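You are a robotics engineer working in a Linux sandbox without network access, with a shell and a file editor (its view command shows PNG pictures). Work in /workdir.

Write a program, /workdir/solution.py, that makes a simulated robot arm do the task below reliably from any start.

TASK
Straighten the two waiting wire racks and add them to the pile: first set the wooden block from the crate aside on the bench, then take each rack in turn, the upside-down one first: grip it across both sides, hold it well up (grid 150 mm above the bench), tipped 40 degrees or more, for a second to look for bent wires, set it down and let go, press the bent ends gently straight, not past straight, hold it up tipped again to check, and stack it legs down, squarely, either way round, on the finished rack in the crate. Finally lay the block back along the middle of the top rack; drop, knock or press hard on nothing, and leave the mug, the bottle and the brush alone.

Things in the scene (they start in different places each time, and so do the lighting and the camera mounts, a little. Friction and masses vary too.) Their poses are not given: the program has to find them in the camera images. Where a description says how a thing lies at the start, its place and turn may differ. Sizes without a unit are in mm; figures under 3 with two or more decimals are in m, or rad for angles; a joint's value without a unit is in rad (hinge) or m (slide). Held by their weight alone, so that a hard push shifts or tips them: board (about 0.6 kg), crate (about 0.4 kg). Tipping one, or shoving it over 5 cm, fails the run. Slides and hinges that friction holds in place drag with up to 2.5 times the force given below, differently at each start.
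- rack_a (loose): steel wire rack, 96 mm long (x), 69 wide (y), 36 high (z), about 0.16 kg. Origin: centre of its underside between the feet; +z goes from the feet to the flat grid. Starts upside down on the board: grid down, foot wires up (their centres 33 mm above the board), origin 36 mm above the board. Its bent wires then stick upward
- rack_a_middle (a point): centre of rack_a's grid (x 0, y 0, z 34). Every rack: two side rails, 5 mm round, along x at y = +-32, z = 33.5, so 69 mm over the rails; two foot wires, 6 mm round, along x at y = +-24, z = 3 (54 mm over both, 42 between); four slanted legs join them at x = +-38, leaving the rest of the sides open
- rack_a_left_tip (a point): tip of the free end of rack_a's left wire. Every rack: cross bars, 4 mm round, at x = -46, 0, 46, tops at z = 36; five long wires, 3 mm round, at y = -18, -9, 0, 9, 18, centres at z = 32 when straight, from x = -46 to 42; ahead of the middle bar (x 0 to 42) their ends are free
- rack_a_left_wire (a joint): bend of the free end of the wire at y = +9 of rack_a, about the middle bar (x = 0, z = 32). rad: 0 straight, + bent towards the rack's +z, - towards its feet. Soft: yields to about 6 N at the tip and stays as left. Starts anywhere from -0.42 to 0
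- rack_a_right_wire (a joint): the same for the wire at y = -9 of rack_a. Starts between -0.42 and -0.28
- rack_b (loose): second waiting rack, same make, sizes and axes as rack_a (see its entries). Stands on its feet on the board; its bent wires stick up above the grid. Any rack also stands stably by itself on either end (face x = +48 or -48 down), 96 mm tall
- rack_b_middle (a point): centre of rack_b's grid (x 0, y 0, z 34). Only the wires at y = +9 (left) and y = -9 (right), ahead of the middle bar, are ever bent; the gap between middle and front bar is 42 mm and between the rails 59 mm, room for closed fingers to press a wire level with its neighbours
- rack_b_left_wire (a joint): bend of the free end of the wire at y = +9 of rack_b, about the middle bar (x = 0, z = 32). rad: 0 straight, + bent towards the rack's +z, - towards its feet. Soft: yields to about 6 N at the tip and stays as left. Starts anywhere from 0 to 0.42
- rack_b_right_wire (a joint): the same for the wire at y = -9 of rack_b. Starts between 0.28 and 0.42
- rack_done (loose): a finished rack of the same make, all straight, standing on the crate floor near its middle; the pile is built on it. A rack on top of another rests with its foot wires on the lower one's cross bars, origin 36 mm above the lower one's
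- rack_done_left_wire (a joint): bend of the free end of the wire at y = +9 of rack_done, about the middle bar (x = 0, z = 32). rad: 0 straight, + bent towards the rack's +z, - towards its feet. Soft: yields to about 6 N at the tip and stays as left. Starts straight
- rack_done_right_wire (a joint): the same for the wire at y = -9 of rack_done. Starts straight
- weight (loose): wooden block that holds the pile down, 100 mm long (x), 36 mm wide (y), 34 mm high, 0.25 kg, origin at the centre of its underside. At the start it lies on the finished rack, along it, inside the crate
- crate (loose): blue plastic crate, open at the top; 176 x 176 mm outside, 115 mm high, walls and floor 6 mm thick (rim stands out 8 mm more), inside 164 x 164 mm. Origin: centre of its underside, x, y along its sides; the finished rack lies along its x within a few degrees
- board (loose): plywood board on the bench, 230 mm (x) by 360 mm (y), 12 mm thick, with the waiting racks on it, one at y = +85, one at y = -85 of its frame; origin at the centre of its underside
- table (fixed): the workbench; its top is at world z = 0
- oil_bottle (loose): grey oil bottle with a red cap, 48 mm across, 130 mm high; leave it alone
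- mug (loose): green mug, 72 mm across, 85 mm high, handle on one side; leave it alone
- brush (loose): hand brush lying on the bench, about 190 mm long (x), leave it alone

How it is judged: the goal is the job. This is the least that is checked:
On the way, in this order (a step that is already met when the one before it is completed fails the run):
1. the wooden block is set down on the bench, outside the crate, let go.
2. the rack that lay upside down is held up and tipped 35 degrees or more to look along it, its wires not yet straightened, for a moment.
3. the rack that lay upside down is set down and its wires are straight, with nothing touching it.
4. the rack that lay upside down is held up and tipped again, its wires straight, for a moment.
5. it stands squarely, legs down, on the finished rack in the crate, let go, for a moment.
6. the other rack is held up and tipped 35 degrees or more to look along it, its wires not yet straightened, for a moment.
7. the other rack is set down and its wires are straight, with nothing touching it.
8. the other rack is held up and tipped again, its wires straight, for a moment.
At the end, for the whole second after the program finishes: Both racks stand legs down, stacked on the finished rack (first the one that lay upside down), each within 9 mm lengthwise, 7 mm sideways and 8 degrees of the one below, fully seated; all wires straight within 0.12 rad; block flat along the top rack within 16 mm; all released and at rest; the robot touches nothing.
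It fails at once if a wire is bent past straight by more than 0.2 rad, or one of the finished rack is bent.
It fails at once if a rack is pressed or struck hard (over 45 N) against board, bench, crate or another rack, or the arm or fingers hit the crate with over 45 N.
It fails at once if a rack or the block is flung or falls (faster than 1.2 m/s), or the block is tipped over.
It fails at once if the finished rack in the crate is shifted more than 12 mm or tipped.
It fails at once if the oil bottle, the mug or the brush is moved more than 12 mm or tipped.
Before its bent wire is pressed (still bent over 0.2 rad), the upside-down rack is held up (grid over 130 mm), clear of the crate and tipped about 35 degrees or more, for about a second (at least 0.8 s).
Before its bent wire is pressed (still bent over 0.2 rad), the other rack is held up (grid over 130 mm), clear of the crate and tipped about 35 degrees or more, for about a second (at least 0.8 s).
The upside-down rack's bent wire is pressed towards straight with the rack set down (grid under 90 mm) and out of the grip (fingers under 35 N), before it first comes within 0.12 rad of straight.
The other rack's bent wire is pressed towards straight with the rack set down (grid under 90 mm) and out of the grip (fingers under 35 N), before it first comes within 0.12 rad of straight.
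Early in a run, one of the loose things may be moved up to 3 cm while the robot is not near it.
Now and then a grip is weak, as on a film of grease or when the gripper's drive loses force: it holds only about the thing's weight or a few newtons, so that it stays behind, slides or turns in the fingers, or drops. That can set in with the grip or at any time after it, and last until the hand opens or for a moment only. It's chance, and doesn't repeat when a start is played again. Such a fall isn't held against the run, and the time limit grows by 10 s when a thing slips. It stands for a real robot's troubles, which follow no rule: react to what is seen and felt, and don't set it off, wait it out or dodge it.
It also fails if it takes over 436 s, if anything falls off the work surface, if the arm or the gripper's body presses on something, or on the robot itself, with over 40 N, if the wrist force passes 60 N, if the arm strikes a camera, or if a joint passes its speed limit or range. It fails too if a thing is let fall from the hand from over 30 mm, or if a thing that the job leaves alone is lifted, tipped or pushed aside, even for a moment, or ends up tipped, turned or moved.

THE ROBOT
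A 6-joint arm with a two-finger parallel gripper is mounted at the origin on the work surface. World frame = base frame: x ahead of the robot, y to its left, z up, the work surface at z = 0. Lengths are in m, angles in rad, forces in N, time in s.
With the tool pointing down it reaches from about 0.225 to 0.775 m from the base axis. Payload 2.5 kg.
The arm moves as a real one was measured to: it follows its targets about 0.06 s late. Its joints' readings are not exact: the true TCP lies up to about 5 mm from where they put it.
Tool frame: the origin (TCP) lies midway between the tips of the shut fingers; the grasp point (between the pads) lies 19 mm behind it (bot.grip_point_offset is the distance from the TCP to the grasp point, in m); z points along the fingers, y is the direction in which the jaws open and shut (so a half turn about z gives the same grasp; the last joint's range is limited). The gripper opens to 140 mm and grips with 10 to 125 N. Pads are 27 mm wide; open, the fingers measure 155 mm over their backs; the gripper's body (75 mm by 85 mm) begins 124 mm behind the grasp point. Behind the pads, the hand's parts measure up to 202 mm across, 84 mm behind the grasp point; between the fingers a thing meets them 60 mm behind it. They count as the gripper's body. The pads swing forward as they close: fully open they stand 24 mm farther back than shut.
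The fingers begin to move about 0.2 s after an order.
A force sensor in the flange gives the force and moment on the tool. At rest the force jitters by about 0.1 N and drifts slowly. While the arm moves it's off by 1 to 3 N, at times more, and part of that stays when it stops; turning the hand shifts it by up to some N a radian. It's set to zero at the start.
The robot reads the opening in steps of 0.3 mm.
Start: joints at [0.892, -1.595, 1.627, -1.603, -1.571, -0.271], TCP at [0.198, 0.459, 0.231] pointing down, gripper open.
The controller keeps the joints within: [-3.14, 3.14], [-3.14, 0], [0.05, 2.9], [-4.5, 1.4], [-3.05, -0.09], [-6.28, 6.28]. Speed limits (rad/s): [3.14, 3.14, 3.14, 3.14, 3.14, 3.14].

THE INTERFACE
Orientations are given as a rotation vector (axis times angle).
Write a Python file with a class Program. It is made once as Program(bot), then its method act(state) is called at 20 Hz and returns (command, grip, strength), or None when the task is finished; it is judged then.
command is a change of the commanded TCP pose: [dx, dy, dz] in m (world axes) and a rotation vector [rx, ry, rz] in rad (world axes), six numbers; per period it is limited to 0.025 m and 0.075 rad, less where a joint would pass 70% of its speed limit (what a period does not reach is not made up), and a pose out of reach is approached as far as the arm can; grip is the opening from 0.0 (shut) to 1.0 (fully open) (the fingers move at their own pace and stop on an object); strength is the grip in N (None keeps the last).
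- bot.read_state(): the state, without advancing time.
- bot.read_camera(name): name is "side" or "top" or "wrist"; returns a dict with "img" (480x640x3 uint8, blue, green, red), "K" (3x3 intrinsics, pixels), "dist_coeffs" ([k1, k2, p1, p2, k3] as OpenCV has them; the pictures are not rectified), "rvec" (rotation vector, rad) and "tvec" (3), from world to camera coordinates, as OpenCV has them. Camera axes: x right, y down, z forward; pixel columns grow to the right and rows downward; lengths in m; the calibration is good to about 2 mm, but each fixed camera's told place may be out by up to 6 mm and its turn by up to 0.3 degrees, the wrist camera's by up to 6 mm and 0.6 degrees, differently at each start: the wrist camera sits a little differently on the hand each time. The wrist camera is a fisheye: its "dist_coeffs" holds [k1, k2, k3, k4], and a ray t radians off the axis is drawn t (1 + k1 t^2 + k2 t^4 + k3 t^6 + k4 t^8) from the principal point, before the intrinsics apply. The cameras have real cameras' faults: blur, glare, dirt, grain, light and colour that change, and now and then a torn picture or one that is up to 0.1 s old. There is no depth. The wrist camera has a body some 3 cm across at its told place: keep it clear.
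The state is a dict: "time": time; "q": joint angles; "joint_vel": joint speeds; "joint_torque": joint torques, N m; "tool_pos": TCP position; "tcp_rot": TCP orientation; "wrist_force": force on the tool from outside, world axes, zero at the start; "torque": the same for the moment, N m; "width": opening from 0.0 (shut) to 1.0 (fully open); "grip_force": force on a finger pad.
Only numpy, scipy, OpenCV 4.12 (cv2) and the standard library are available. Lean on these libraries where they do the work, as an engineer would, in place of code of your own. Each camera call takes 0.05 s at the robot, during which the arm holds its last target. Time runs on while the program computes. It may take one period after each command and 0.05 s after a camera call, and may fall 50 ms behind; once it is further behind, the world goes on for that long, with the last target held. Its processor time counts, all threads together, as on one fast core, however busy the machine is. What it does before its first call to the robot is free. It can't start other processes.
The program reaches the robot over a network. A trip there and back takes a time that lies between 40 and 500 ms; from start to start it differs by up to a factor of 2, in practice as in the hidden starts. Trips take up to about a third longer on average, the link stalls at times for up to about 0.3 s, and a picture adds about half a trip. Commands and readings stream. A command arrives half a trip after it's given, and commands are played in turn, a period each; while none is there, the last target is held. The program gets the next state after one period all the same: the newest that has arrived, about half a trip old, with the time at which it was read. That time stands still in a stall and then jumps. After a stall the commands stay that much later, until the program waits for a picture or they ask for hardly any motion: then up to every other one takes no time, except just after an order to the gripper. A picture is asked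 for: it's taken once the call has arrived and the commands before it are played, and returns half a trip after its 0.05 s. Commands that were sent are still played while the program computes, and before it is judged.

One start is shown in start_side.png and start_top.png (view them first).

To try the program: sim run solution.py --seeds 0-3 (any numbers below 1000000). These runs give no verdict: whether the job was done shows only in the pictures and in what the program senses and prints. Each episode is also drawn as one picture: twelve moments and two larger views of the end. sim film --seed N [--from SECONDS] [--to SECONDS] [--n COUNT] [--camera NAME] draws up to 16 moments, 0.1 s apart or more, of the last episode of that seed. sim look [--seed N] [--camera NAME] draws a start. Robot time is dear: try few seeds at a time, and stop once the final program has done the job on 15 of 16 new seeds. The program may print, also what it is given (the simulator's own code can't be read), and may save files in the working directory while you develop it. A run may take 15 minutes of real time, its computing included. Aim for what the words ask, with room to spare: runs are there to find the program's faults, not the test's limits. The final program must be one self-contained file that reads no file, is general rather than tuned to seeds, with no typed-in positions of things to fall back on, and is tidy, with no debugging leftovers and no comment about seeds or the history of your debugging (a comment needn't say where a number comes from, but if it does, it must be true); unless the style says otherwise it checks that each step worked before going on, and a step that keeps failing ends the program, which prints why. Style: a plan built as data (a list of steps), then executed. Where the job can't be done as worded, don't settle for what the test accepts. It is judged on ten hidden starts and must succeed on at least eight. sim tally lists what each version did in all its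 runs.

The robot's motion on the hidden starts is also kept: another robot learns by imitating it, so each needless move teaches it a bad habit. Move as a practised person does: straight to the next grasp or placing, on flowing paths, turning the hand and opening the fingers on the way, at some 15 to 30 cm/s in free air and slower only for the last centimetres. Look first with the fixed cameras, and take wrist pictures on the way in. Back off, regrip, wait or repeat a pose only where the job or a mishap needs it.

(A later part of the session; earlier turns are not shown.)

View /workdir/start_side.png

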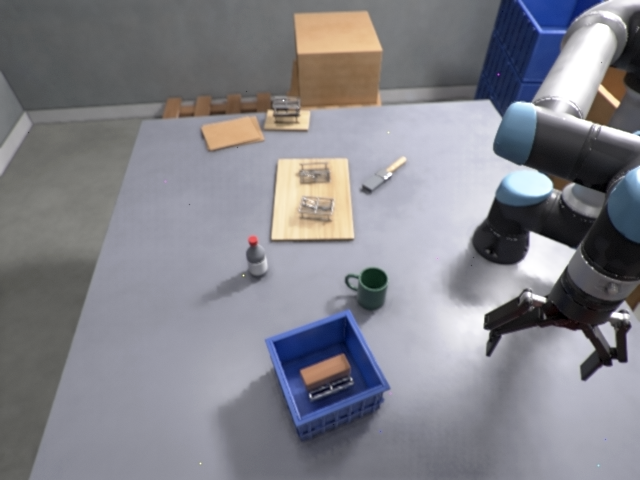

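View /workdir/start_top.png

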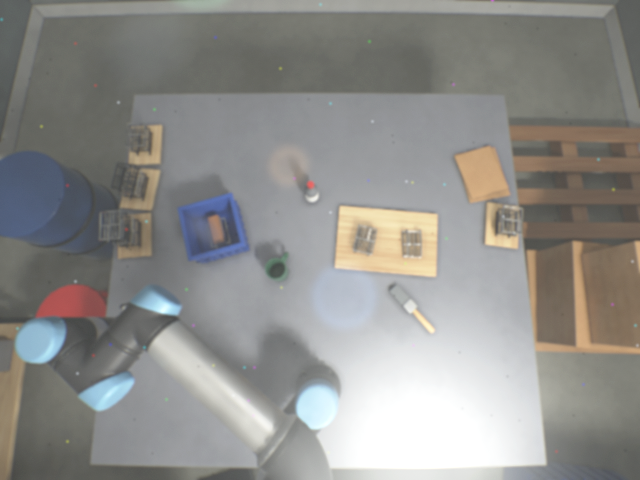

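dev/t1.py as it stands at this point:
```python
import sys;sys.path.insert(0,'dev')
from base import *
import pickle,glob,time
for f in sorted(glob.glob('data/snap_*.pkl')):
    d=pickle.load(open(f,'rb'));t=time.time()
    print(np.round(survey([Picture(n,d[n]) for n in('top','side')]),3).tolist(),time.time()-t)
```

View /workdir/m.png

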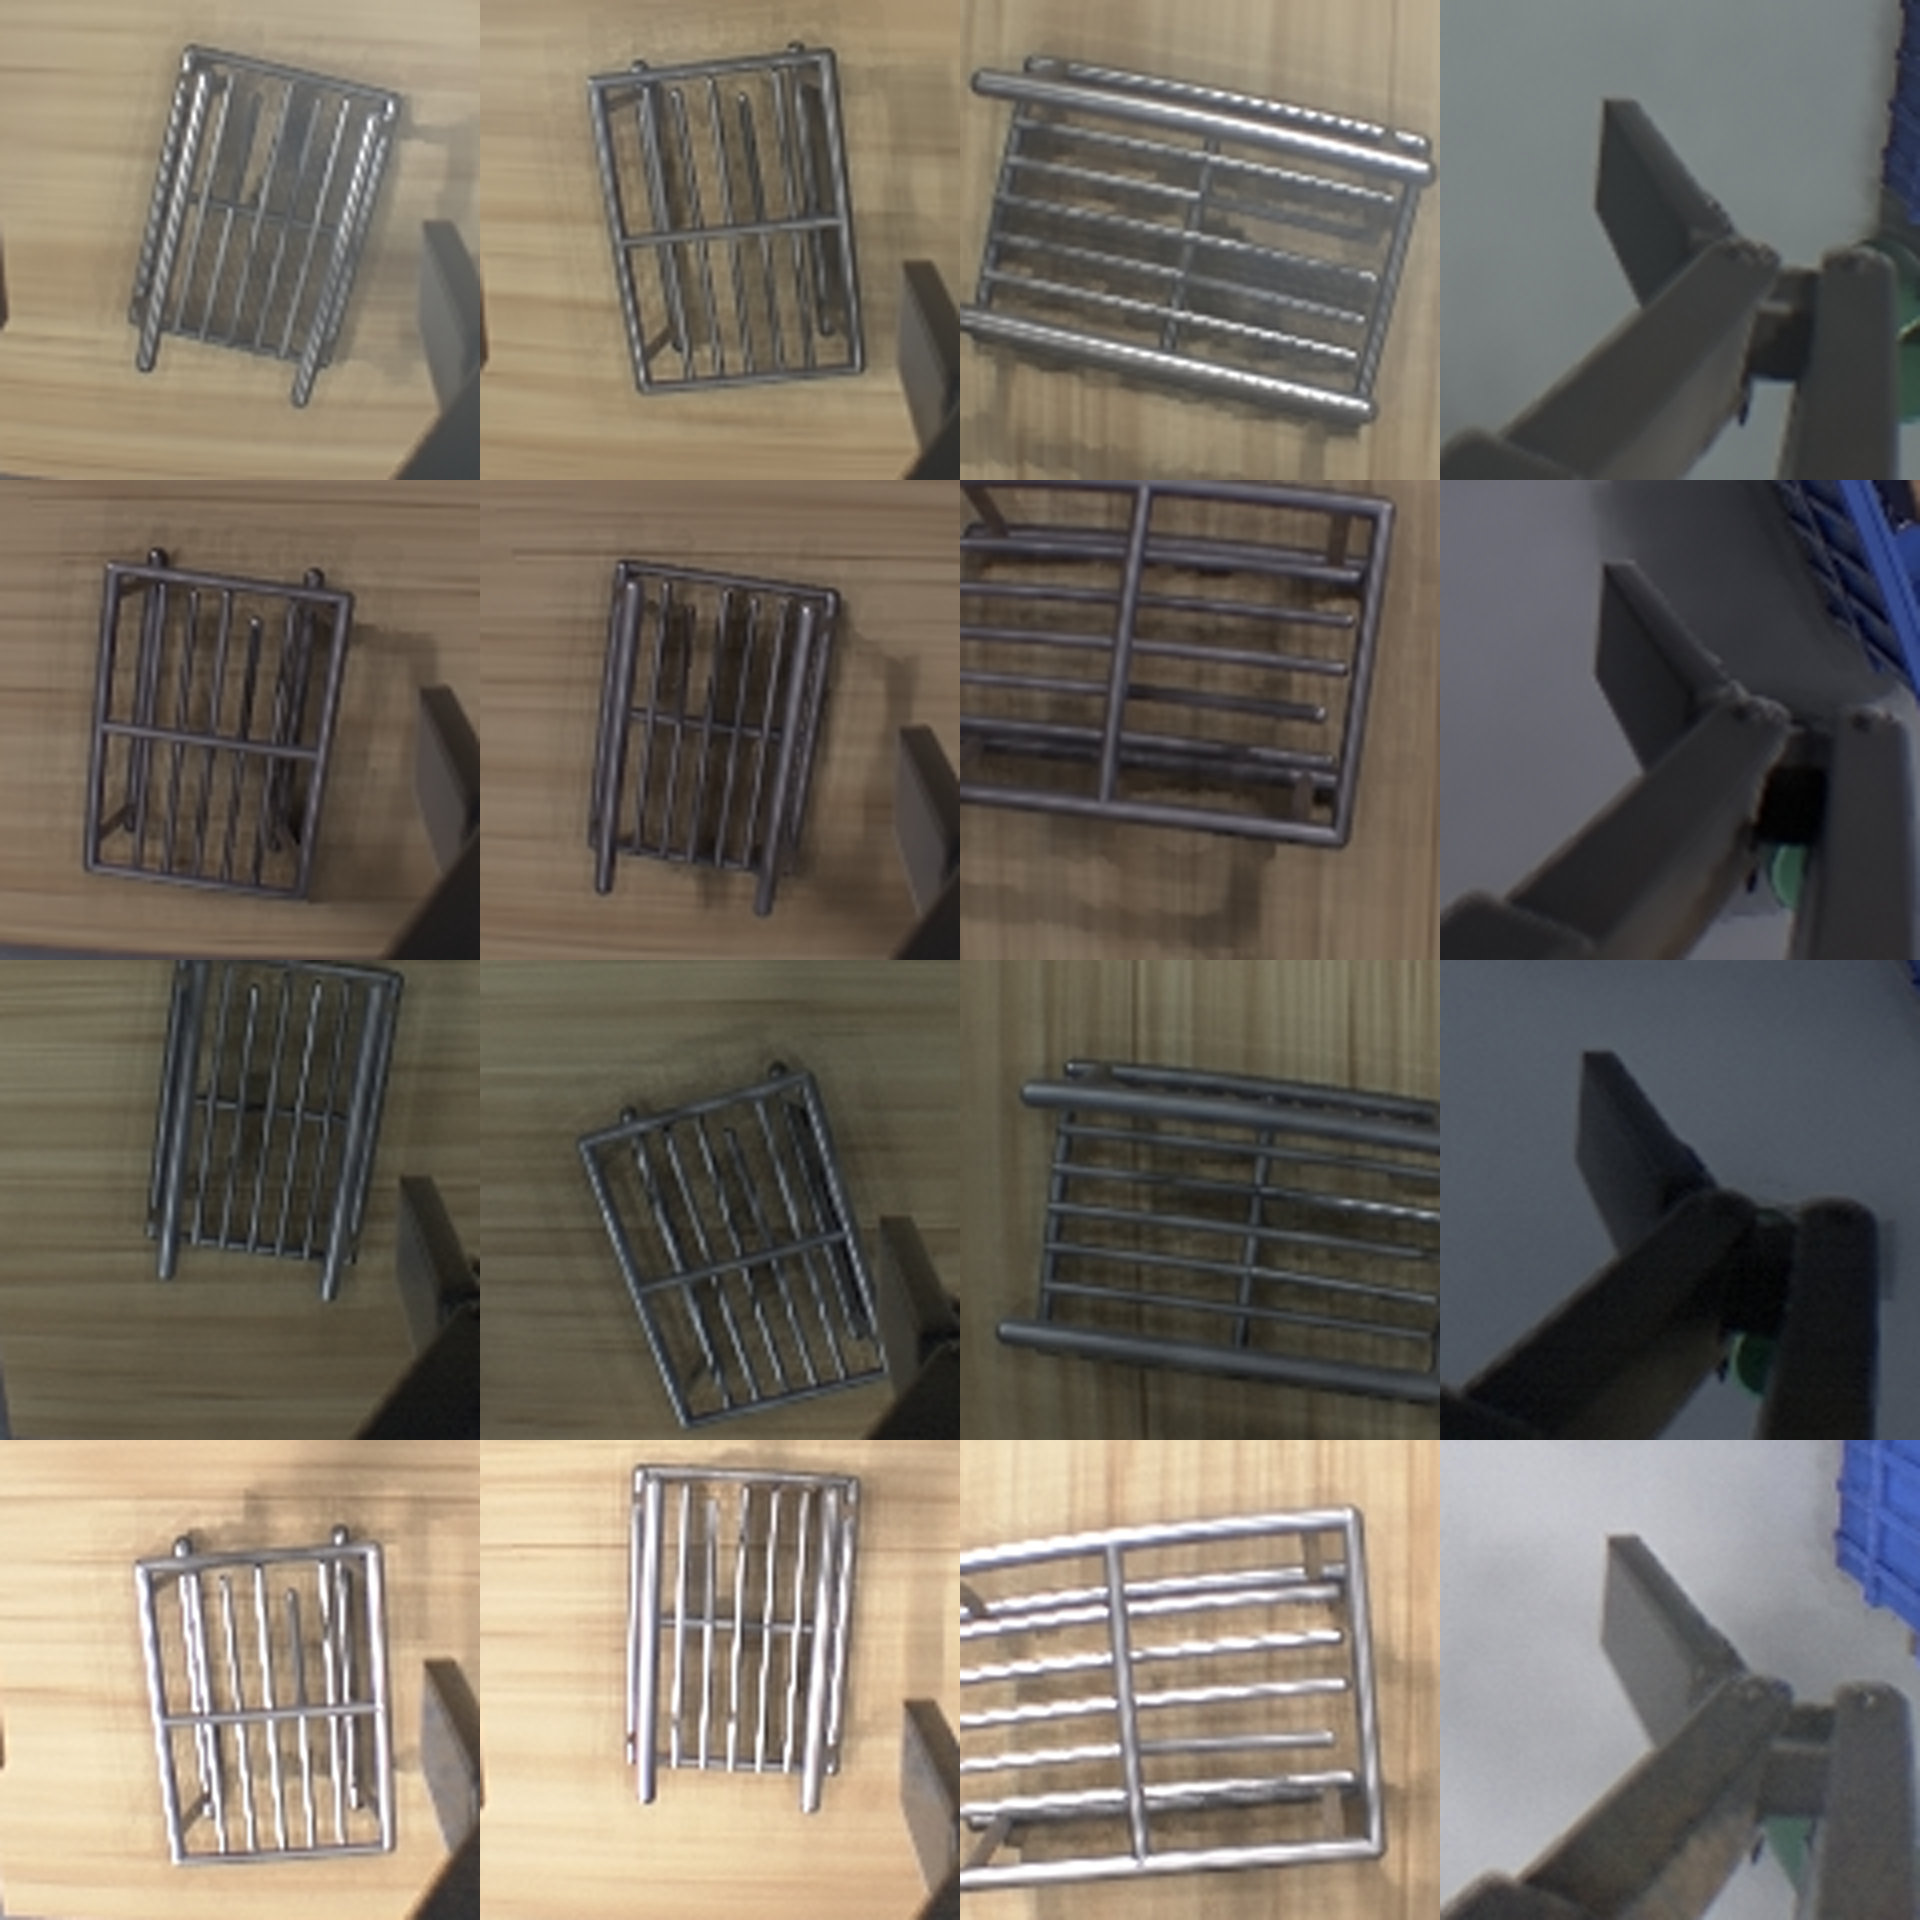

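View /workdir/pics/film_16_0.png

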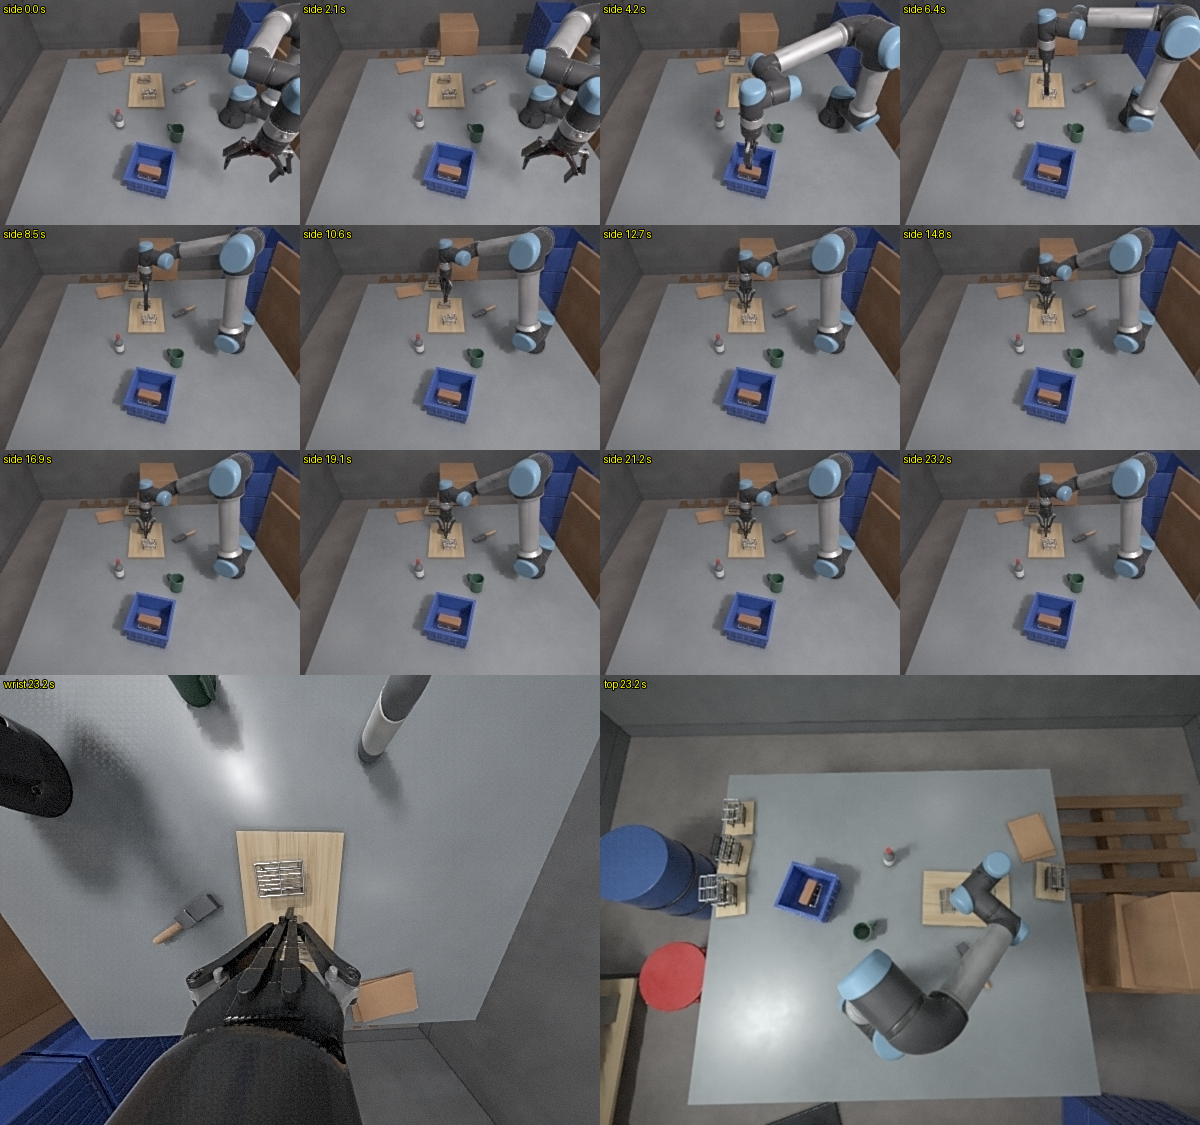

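```bash
cd /workdir; cat > dev/t3.py <<'E'
import pickle,glob,cv2,numpy as np
rows=[]
for k,f in enumerate(sorted(glob.glob('data/e1_*.pkl'))):
    pics,log=pickle.load(open(f,'rb'));P={p[0]:p[2]['img'] for p in pics}
    def z(n,y,x,m):
        I=np.log(P[n][y:y+120,x:x+120].astype('f4')+8)
        if m==0: F=I[...,0]-I[...,2]
        elif m==2: F=I[...,0]-I[...,1]
        else:
            L=I.mean(2);F=cv2.GaussianBlur(L,(0,0),.6)-cv2.GaussianBlur(L,(0,0),1.6)
        F=cv2.normalize(F,None,0,255,cv2.NORM_MINMAX).astype('u1')
        return cv2.resize(F,None,fx=3,fy=3,interpolation=cv2.INTER_CUBIC)
    rows.append(np.hstack([z('r1',225,250,0),z('r1',225,250,1),z('r2',215,250,0),z('crate',205,250,0),z('crate',205,250,1)]))
cv2.imwrite('m.png',np.vstack(rows))
E
python3 dev/t3.py
```

View /workdir/m.png

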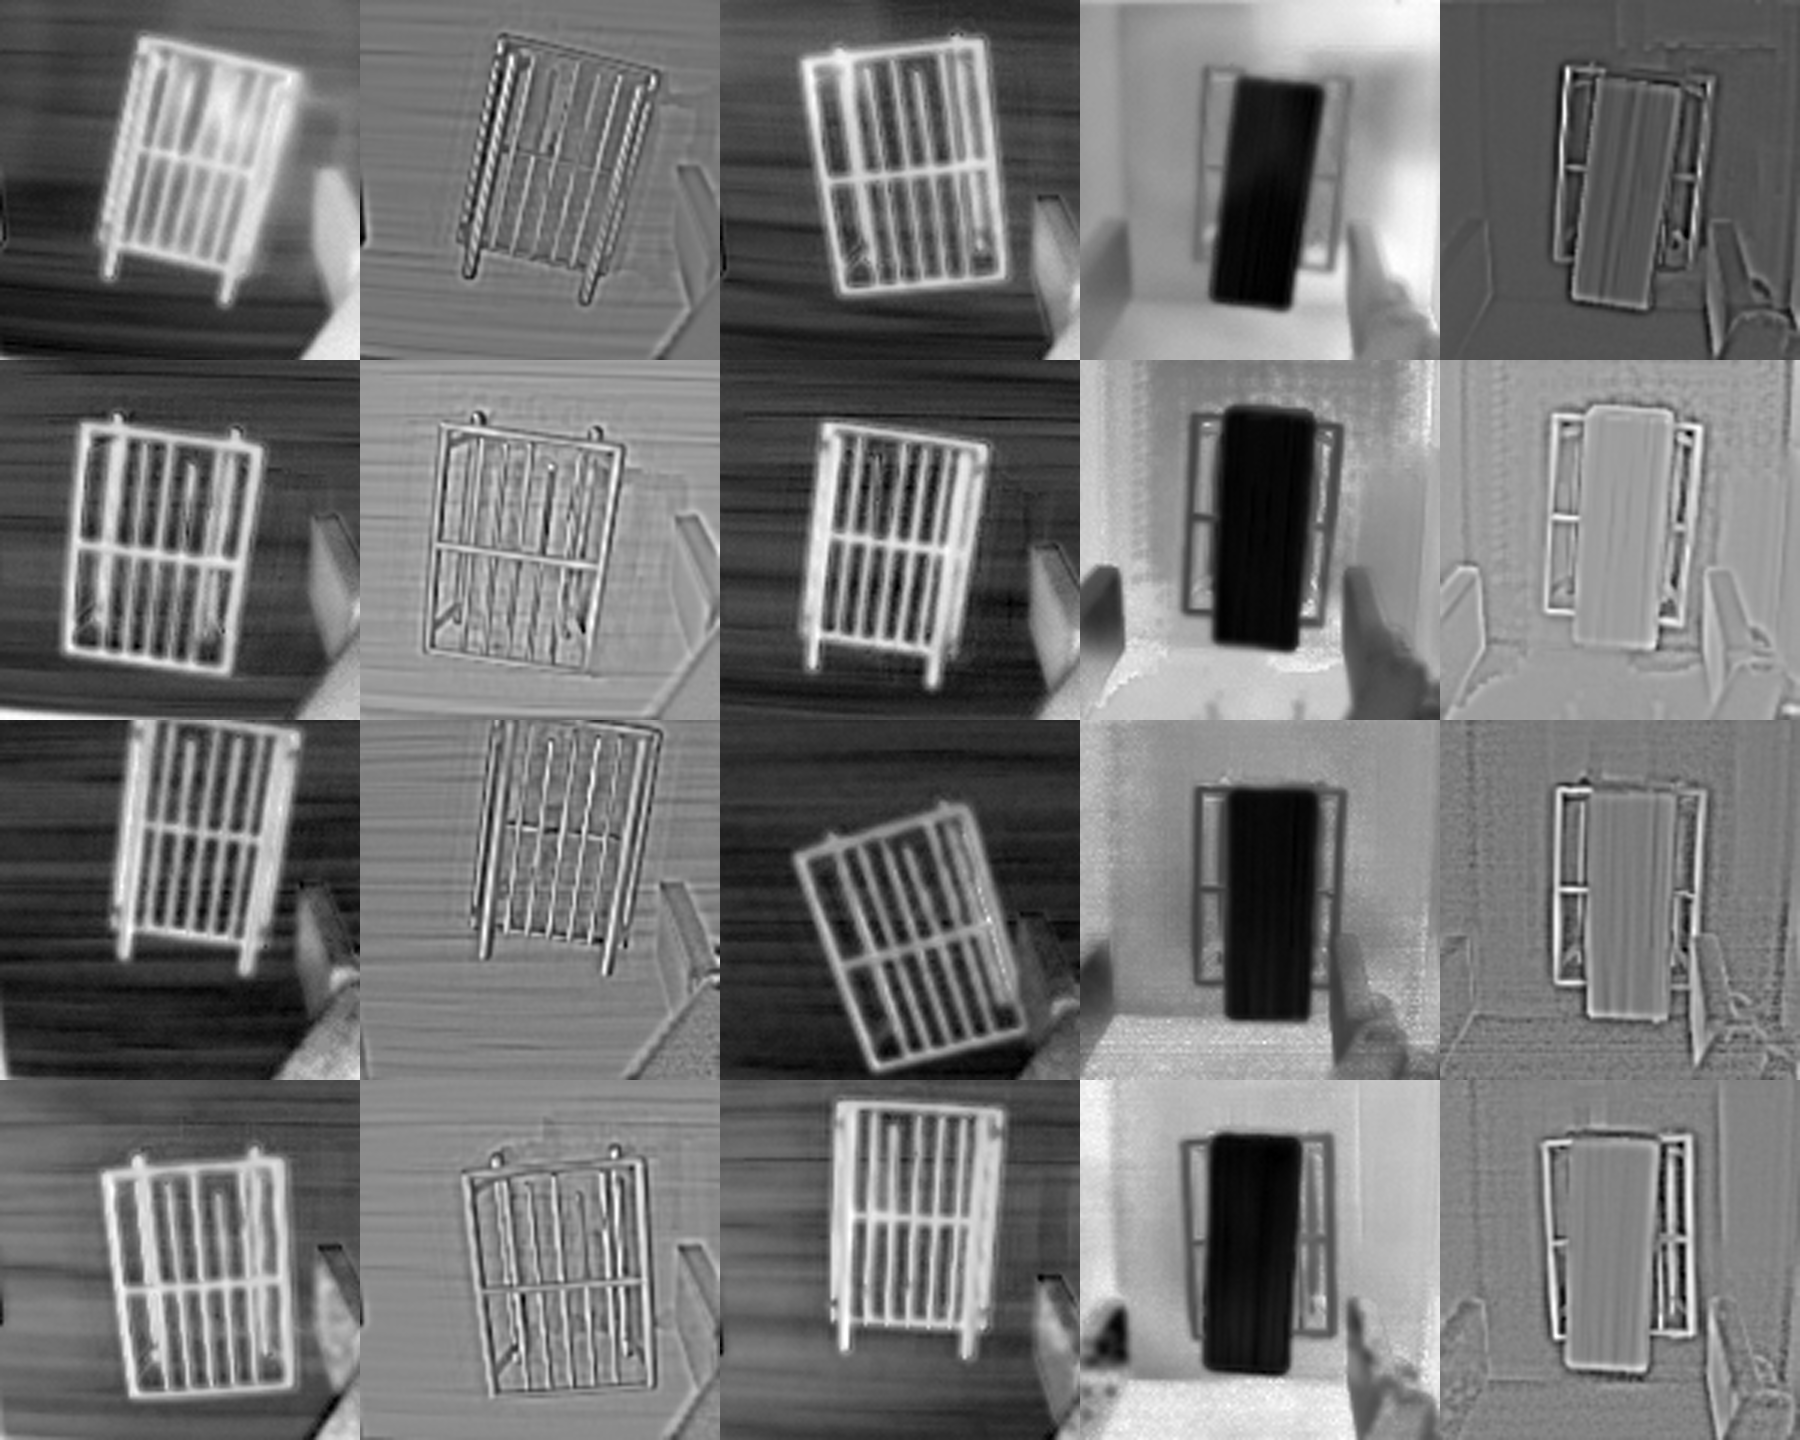

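```bash
cd /workdir; mkdir -p src; cat > src/a_geom.py <<'E'
"""Straighten two wire racks and add them to the pile in the crate.

The fixed cameras give the layout. The wrist camera, calibrated on the robot's own fingertips,
gives exact poses by drawing a model of each thing and matching it to the picture. The job is a
list of steps (see `make_plan`); each step checks its result, and after a mishap the thing is
found again and the step repeated.

Units are m, rad, N and s. Poses are 4 x 4 matrices.
"""
import itertools
from dataclasses import dataclass, field

import cv2
import numpy as np
from numpy import radians
from numpy.linalg import inv, norm
from scipy import ndimage, optimize
from scipy.spatial.transform import Rotation, Slerp

cv2.setNumThreads(1)

MM = 0.001
PERIOD = 0.05

BOARD_SIZE, BOARD_TOP, RACK_SLOT = (0.230, 0.360), 0.012, 0.085
CRATE_RIM, CRATE_INSIDE, CRATE_HEIGHT, CRATE_FLOOR = 0.192, 0.164, 0.115, 0.006
BLOCK_SIZE = np.array([0.100, 0.036, 0.034])
RACK_HEIGHT, RACK_MIDDLE = 0.036, np.array([0, 0, 0.018])
RAIL_SPAN, RAIL_Z, FOOT_SPAN, FOOT_Z = 0.069, 0.0335, 0.054, 0.003
WIRE_Y, WIRE_Z, WIRE_LENGTH, WIRE_RADIUS = (0.009, -0.009), 0.032, 0.042, 0.0015
MAX_OPENING, PAD_WIDTH, PAD_THICKNESS = 0.140, 0.027, 0.0075


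# ---------------------------------------------------------------- geometry

def pose(position=(0, 0, 0), rotvec=(0, 0, 0)):
    T = np.eye(4)
    T[:3, :3] = cv2.Rodrigues(np.array(rotvec, float))[0]
    T[:3, 3] = position
    return T


def shift(x=0.0, y=0.0, z=0.0):
    return pose((x, y, z))


def turn(axis, angle):
    return pose(rotvec=np.eye(3)["xyz".index(axis)] * angle)


def apply(T, points):
    return np.asarray(points) @ T[:3, :3].T + T[:3, 3]


def about(point, T):
    """The motion T, carried out about `point`."""
    return pose(point) @ T @ pose(-np.asarray(point))


def angle_between(A, B):
    return np.arccos(np.clip((np.sum(A[:3, :3] * B[:3, :3]) - 1) / 2, -1, 1))


def heading(T, axis=0):
    return np.arctan2(T[1, axis], T[0, axis])


def wrap(angle, period=2 * np.pi):
    return (angle + period / 2) % period - period / 2


def box(xs, ys, zs):
    return np.array(list(itertools.product(xs, ys, zs)), float)


# ---------------------------------------------------------------- models
# A solid is (points, radius): a rod between two points or, with radius 0, a convex hull.

def rack_frame():
    rods = [([(x, -32, 34), (x, 32, 34)], 2) for x in (-46, 0, 46)]
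    rods += [([(-46, y, 32), (0 if abs(y) == 9 else 41, y, 32)], 1.5) for y in (-18, -9, 0, 9, 18)]
    for side in (-1, 1):
        rods += [([(-45.5, 32 * side, 33.5), (45.5, 32 * side, 33.5)], 2.5),
                 ([(-45, 24 * side, 3), (45, 24 * side, 3)], 3)]
        rods += [([(x, 24 * side, 3), (x, 32 * side, 33.5)], 1.5) for x in (-38, 38)]
    return [(np.array(ends) * MM, radius * MM) for ends, radius in rods]


RACK_FRAME = rack_frame()
RACK_ENDS = np.array([ends for ends, _ in RACK_FRAME])
RACK_RADII = np.array([radius for _, radius in RACK_FRAME])
BLOCK_CORNERS = box((-0.5, 0.5), (-0.5, 0.5), (0, 1)) * BLOCK_SIZE


def rack_solids(T, bends=(0, 0)):
    solids = list(zip(apply(T, RACK_ENDS), RACK_RADII))
    reach = WIRE_LENGTH - MM
    for y, bend in zip(WIRE_Y, bends):
        ends = [(0, y, WIRE_Z), (reach * np.cos(bend), y, WIRE_Z + reach * np.sin(bend))]
        solids.append((apply(T, ends), WIRE_RADIUS))
    return solids


def block_solids(T):
    return [(apply(T, BLOCK_CORNERS), 0)]


def pad_setback(opening):
    """How far the fingertips stand behind the TCP: they swing on 100 mm links."""
    return np.sqrt(0.1 ** 2 - 0.0045 ** 2) - np.sqrt(0.1 ** 2 - (opening / 2 - 0.0045) ** 2)


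def pad_solids(T, opening, grow=0.0):
    tip, x = -pad_setback(opening), PAD_WIDTH / 2 + grow
    y = np.array([-grow, PAD_THICKNESS + grow]) + opening / 2
    return [(apply(T, box((-x, x), y * side, (tip + grow, tip - 0.065))), 0) for side in (-1, 1)]


def linkage_solids(T, opening):
    tip = -pad_setback(opening)
    solids = [(apply(T, box((-0.04, 0.04), (-0.05, 0.05), (-0.135, -0.19))), 0)]
    for side in (-1, 1):
        knuckle = box((-0.021, 0.021), (np.array([0.004, 0.040]) + opening / 2) * side, [tip - 0.052])
        root = box((-0.021, 0.021), np.array([-0.005, 0.075]) * side, [-0.14])
        solids.append((apply(T, np.vstack([knuckle, root])), 0))
    return solids

E
cat > src/b_vision.py <<'E'

# ---------------------------------------------------------------- pictures and model fitting

class Picture:
    """A camera picture with its calibration; `T` is the camera's pose in the world."""

    def __init__(self, shot, fisheye=False):
        self.log = np.log(shot["img"].astype(np.float32) + 8)
        self.K, self.k = np.array(shot["K"]), np.array(shot["dist_coeffs"], float)
        self.T = inv(pose(shot["tvec"], shot["rvec"]))
        self.fisheye = fisheye
        self.hidden = []

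    def sample(self, points):
        """Log colour at a 2-D array of world points; NaN outside the picture."""
        x, y, z = np.moveaxis(apply(inv(self.T), points).astype(np.float32), -1, 0)
        k = self.k.astype(np.float32)
        if self.fisheye:
            r = np.hypot(x, y) + 1e-9
            t = np.arctan2(r, z)
            gain = t / r * np.polyval([k[3], k[2], k[1], k[0], np.float32(1)], t * t)
            u, v = x * gain, y * gain
        else:
            x, y = x / z, y / z
            r2 = x * x + y * y
            gain = 1 + r2 * (k[0] + r2 * (k[1] + r2 * k[4]))
            u = x * gain + 2 * k[2] * x * y + k[3] * (r2 + 2 * x * x)
            v = y * gain + 2 * k[3] * x * y + k[2] * (r2 + 2 * y * y)
        u, v = self.K[0, 0] * u + self.K[0, 2], self.K[1, 1] * v + self.K[1, 2]
        return cv2.remap(self.log, u.astype(np.float32), v.astype(np.float32), cv2.INTER_LINEAR,
                         borderValue=(np.nan,) * 3)


def blur(image, sigma):
    return cv2.GaussianBlur(image, (0, 0), sigma)


class Patch:
    """A distortion-free cut-out of a picture around a point, against which models are matched.

    A model matches as well as its silhouette's fine detail can be explained by some mix of the
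    picture's colour and edge channels, whatever the light and the background.
    """
    FINE = 4

    def __init__(self, picture, centre, half, pixel=MM, near=None, margin=0.008, hidden=(), soft=0.0):
        ray = centre - picture.T[:3, 3]
        z = ray / norm(ray)
        y = np.cross(z, picture.T[:3, 0])
        y /= norm(y)
        frame = picture.T.copy()
        frame[:3, :3] = np.c_[np.cross(y, z), y, z]
        self.frame, self.to_frame = frame, inv(frame)
        self.mid = round(half / pixel)
        self.size, self.focal, self.pixel = 2 * self.mid + 1, norm(ray) / pixel, pixel
        self.sharpness = np.hypot(max(0.8 * self.focal / picture.K[0, 0], 0.5), soft / pixel)
        steps = np.arange(-self.mid, self.mid + 1) * pixel
        colour = picture.sample(centre + steps[None, :, None] * frame[:3, 0] + steps[:, None, None] * y)
        valid = np.isfinite(colour[..., 0]) & (self.draw([*picture.hidden, *hidden]) < 0.1)
        if near is not None:
            outline = self.draw([(np.vstack([points for points, _ in near]), 0)])
            valid &= ndimage.distance_transform_edt(outline < 0.5) < margin / pixel
        self.valid, self.weight = valid, valid.astype(np.float32)
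        self.spread = max(3 * MM / pixel, 2.5 * self.sharpness)
        self.cover = blur(self.weight, self.spread) + 1e-3
        blue, green, red = np.moveaxis(np.nan_to_num(colour), -1, 0)
        light = (blue + green + red) / 3
        grey = np.median(picture.log[::12, ::12, 0] - picture.log[::12, ::12, 2])
        edges = np.hypot(cv2.Sobel(light, -1, 1, 0), cv2.Sobel(light, -1, 0, 1))
        channels = [blue - red, green - light, light, np.abs(blue - red - grey), blur(np.sqrt(edges), 1.0)]
        if soft:
            channels = [blur(channel, soft / pixel) for channel in channels]
        detail = np.stack([self.detail(channel) for channel in channels], 1)
        variances, mixes = np.linalg.eigh(detail.T @ detail)
        self.basis = detail @ (mixes / np.sqrt(variances + 1e-4 * variances[-1] + 1e-9))

    def project(self, points):
        local = apply(self.to_frame, points)
        depth = np.maximum(local[:, 2:], 0.01)
        return local[:, :2] / depth * self.focal + self.mid, depth[:, 0]

    def draw(self, solids):
        canvas = np.zeros((self.size * self.FINE,) * 2, np.uint8)
        if solids:
            pixels, depth = self.project(np.vstack([points for points, _ in solids]))
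            pixels = np.round(((pixels + 0.5) * self.FINE - 0.5) * 16).astype(np.int32)
            first = 0
            for points, radius in solids:
                corners = pixels[first:first + len(points)]
                if radius:
                    width = 4 * radius * self.focal * self.FINE / (depth[first] + depth[first + 1])
                    cv2.line(canvas, *corners.tolist(), 255, max(round(width) - 1, 1), cv2.LINE_8, 4)
                else:
                    cv2.fillConvexPoly(canvas, cv2.convexHull(corners), 255, cv2.LINE_8, 4)
                first += len(points)
        return cv2.resize(canvas, (self.size,) * 2, interpolation=cv2.INTER_AREA) * np.float32(1 / 255)

    def detail(self, image):
        return (image - blur(image * self.weight, self.spread) / self.cover)[self.valid]

    def mismatch(self, solids):
        """The unexplained part of a model's silhouette; its squares sum to between 0 and 1."""
        model = self.detail(blur(self.draw(solids), self.sharpness))
        size = norm(model)
        if size < 1e-3:
            return np.full(len(model), max(len(model), 1) ** -0.5)
        return (model - self.basis @ (model @ self.basis)) / size

    def match(self, solids):
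        return 1 - np.sum(self.mismatch(solids) ** 2) if self.valid.any() else 0.0

    def slide(self, solids, reach):
        """The best match of a model slid up to `reach` across the view: (match, shift in pixels)."""
        if not hasattr(self, "spectra"):
            self.padded = cv2.getOptimalDFTSize(self.size)
            channels = np.zeros((self.basis.shape[1], self.size, self.size), np.float32)
            channels[:, self.valid] = self.basis.T
            self.spectra = [self.spectrum(channel) for channel in channels]
        model = blur(self.draw(solids), self.sharpness)
        model -= blur(model, self.spread)
        spectrum = self.spectrum(model / (norm(model) + 1e-6))
        match = sum(cv2.idft(cv2.mulSpectrums(channel, spectrum, 0, conjB=True), flags=cv2.DFT_SCALE) ** 2
                    for channel in self.spectra)
        n = round(reach / self.pixel)
        match = np.roll(match, (n, n), (0, 1))[:2 * n + 1, :2 * n + 1]
        _, best, _, place = cv2.minMaxLoc(match)
        return best, np.array(place) - n

    def spectrum(self, image):
        return cv2.dft(np.pad(image, (0, self.padded - self.size)))

    def moved(self, point, pixels, normal):
        """How far `point` moves, in the plane across `normal`, when it slides by `pixels`."""
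        target = (self.project(point[None])[0][0] + pixels - self.mid) / self.focal
        eye, ray = self.frame[:3, 3], self.frame[:3, :3] @ np.r_[target, 1]
        return eye + ray * ((point - eye) @ normal) / (ray @ normal) - point


def fit(patches, model, spread, rounds=5):
    """Parameters x (1 is about 1 mm; prior 0 +- spread) at which model(x) matches best."""
    stiffness = 0.025 / np.asarray(spread, float)
    step = 0.6 * max(patch.sharpness * patch.pixel for patch in patches) / MM

    def residual(x):
        solids = model(x)
        return np.concatenate([patch.mismatch(solids) for patch in patches] + [x * stiffness])

    x = np.zeros(len(stiffness))
    r = residual(x)
    for _ in range(rounds):
        J = np.stack([residual(x + d) - residual(x - d) for d in np.eye(len(x)) * step], 1) / (2 * step)
        move = -np.linalg.solve(J.T @ J, J.T @ r)
        trials = [(x + gain * move, residual(x + gain * move)) for gain in (1, 2, 4)]
        best_x, best_r = min(trials, key=lambda trial: trial[1] @ trial[1])
        if best_r @ best_r > r @ r:
            break
        settled = np.abs(best_x - x).max() < 0.15
        x, r = best_x, best_r
        if settled:
            break
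    return x, np.mean([patch.match(model(x)) for patch in patches])


def fit_pose(patches, solids, T, middle, spread, axes=np.eye(4), rounds=5):
    """Refine the pose T of solids(T). `spread` says how freely it may move along and turn about
    the given axes, in mm (at 40 mm from the middle for turns); 0 holds it fixed."""
    free = np.flatnonzero(spread)
    centre = apply(T, middle)

    def moved(x):
        motion = np.zeros(6)
        motion[free] = x
        motion = motion.reshape(2, 3) @ axes[:3, :3].T
        return about(centre, pose(motion[0] * MM, motion[1] / 40)) @ T

    x, match = fit(patches, lambda x: solids(moved(x)), np.asarray(spread)[free], rounds)
    return moved(x), match


def search(patch, solids, poses, middle, reach, normal=np.array([0, 0, 1.0])):
    """Slide each of the poses across the view; returns them as (match, pose), best first."""
    found = []
    for T in poses:
        match, pixels = patch.slide(solids(T), reach)
        found.append((match, pose(patch.moved(apply(T, middle), pixels, normal)) @ T))
    return sorted(found, key=lambda item: -item[0])


def calibrate(picture, hand, opening):
    """The correction to the wrist camera's told pose that puts the fingertips where they show."""
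    mount = inv(hand) @ picture.T
    tips = apply(hand, [(0, side * (opening + PAD_THICKNESS) / 2, -pad_setback(opening) - 0.01) for side in (-1, 1)])
    links = [(points, 0) for points, _ in linkage_solids(shift(z=-0.008) @ hand, opening)]
    patches = [Patch(picture, tip, 0.036, 0.7 * MM, [pad], 0.012, links)
               for tip, pad in zip(tips, pad_solids(hand, opening))]

    def pads(T):
        return pad_solids(T, opening)

    forward = picture.T[:3, 2]
    starts = [pose(patch.moved(tip, patch.slide(pads(hand), 0.010)[1], forward)) @ hand
              for patch, tip in zip(patches, tips)]
    start = max(starts, key=lambda T: sum(patch.match(pads(T)) for patch in patches))
    seen, match = fit_pose(patches, pads, start, inv(hand)[:3, :3] @ (tips.mean(0) - hand[:3, 3]),
                           (6, 6, 3, 0, 0, 0.4), picture.T, rounds=8)
    return inv(mount) @ inv(seen) @ hand @ mount, match

E
cat > dev/t4.py <<'E'
exec(open('src/a_geom.py').read()+open('src/b_vision.py').read())
import pickle,glob,time
np.set_printoptions(precision=2,suppress=True,linewidth=200)
def overlay(p,pic,solids,z=3):
    steps=np.arange(-p.mid,p.mid+1)*p.pixel;c=p.frame[:3,3]+p.frame[:3,2]*p.focal*p.pixel
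    I=np.exp(np.nan_to_num(pic.sample(c+steps[None,:,None]*p.frame[:3,0]+steps[:,None,None]*p.frame[:3,1])));I=np.clip(I/np.percentile(I,99)*255,0,255)
    I[~p.valid]*=.6
    I=cv2.resize(I.astype('u1'),(380,380),interpolation=cv2.INTER_CUBIC);M=cv2.resize(p.draw(solids),(380,380),interpolation=cv2.INTER_CUBIC)>.5
    I[M^ndimage.binary_erosion(M)]=(0,0,255);return I
def hand(st): return pose(st['tool_pos'],st['tcp_rot'])
if __name__=='__main__':
  out=[]
  for f in sorted(glob.glob('data/snap_*.pkl')):
    d=pickle.load(open(f,'rb'));pic=Picture(d['wrist'],True);t=time.time()
    C,m=calibrate(pic,hand(d['state']),.14);print(C[:3,3]*1e3,np.degrees(Rotation.from_matrix(C[:3,:3]).as_rotvec()),m,time.time()-t)
  for f in sorted(glob.glob('data/e1_*.pkl')):
    pics,log=pickle.load(open(f,'rb'))
    for tag,n,d,st,T in pics[2:7]:
        pic=Picture(d,True);H=hand(st) if tag=='start' else T;w=st['width']*.14
        C,m=calibrate(pic,H,w);print(tag,C[:3,3]*1e3,np.degrees(Rotation.from_matrix(C[:3,:3]).as_rotvec()),m)
        if tag=='start':C0=C
        pic.T=pic.T@C0;pic.hidden=linkage_solids(H,w)
        p=Patch(pic,apply(H,(0,0,-.04)),.1 if tag=='start' else .07,.5*MM);out.append(overlay(p,pic,pad_solids(H,w)))
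  cv2.imwrite('m.png',np.vstack([np.hstack(out[i:i+5]) for i in range(0,20,5)]))
E
python3 dev/t4.py
```

View /workdir/m.png

```text
[ 1.05 -1.13  1.06] [ 0.   -0.    0.06] 0.7774788 0.02703714370727539
[-0.92 -4.33 -2.52] [-0.   -0.   -0.13] 0.9440317 0.03179192543029785
[ 4.81 -2.78 -0.49] [ 0.   -0.    0.33] 0.9467872 0.020874500274658203
[-0.76 -3.74  0.27] [0.   0.   0.34] 0.9284262 0.021038055419921875
[ 0.94  1.83 -4.25] [-0.   -0.    0.78] 0.8761227 0.05409669876098633
[-1.39  4.35 -2.99] [-0.   -0.   -0.31] 0.8513615 0.030375242233276367
[-0.97 -1.71  3.57] [-0.   -0.    0.39] 0.9006 0.03198957443237305
[ 2.45 -1.48  0.05] [-0.    0.    0.14] 0.8501824 0.015128850936889648
[ 2.04 -2.52  0.56] [ 0.    0.   -0.25] 0.9513555 0.025925636291503906
[-2.11 -0.15  0.52] [-0.    0.    0.16] 0.9155475 0.026218175888061523
[ 4.76 -2.86 -3.97] [0.   0.   0.42] 0.94540656 0.04741024971008301
[-1.84 -4.37 -3.82] [-0.    0.    0.14] 0.9216588 0.03665757179260254
start [-0.87 -4.23 -2.67] [-0.   -0.   -0.15] 0.93992776
crate [-2.06 -4.17  0.36] [ 0.    0.   -0.04] 0.3451495
r1 [-0.99 -4.49 -1.47] [-0.   -0.    0.05] 0.5325175
r2 [-1.16 -4.61 -1.17] [-0.    0.   -0.05] 0.5461682
mid [-1.04 -4.9  -0.78] [-0.   -0.    0.55] 0.8345929
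start [ 1.06 -1.13  1.33] [0.   0.   0.08] 0.7859899
crate [ 0.11 -1.57  2.63] [-0.   -0.   -0.59] 0.6417372
r1 [ 0.41 -1.83  2.2 ] [ 0.    0.   -0.19] 0.78054154
r2 [ 0.42 -1.68  2.6 ] [ 0.   0.  -0.1] 0.8540625
mid [ 1.12 -1.85 -2.66] [-0.   -0.    0.56] 0.9434724
start [ 4.79 -2.74 -0.58] [0.   0.   0.32] 0.94660515
crate [ 5.29 -3.9  -1.14] [-0.    0.    0.38] 0.3918652
r1 [ 4.35 -3.46  0.16] [-0.   -0.    0.41] 0.58387464
r2 [ 4.59 -3.05  1.06] [0.   0.   0.81] 0.48646507
mid [ 4.96 -3.74  0.55] [0.   0.   1.02] 0.732542
start [-0.78 -3.74  0.36] [ 0.   -0.    0.36] 0.92917275
crate [-0.55 -5.69  0.61] [-0.    0.    0.17] 0.41908073
r1 [-0.72 -4.27  2.3 ] [-0.    0.    0.74] 0.65239143
r2 [-0.97 -4.21  1.51] [-0.    0.    0.46] 0.7220311
mid [-0.99 -5.57 -1.76] [-0.   -0.   -0.36] 0.84649867
```

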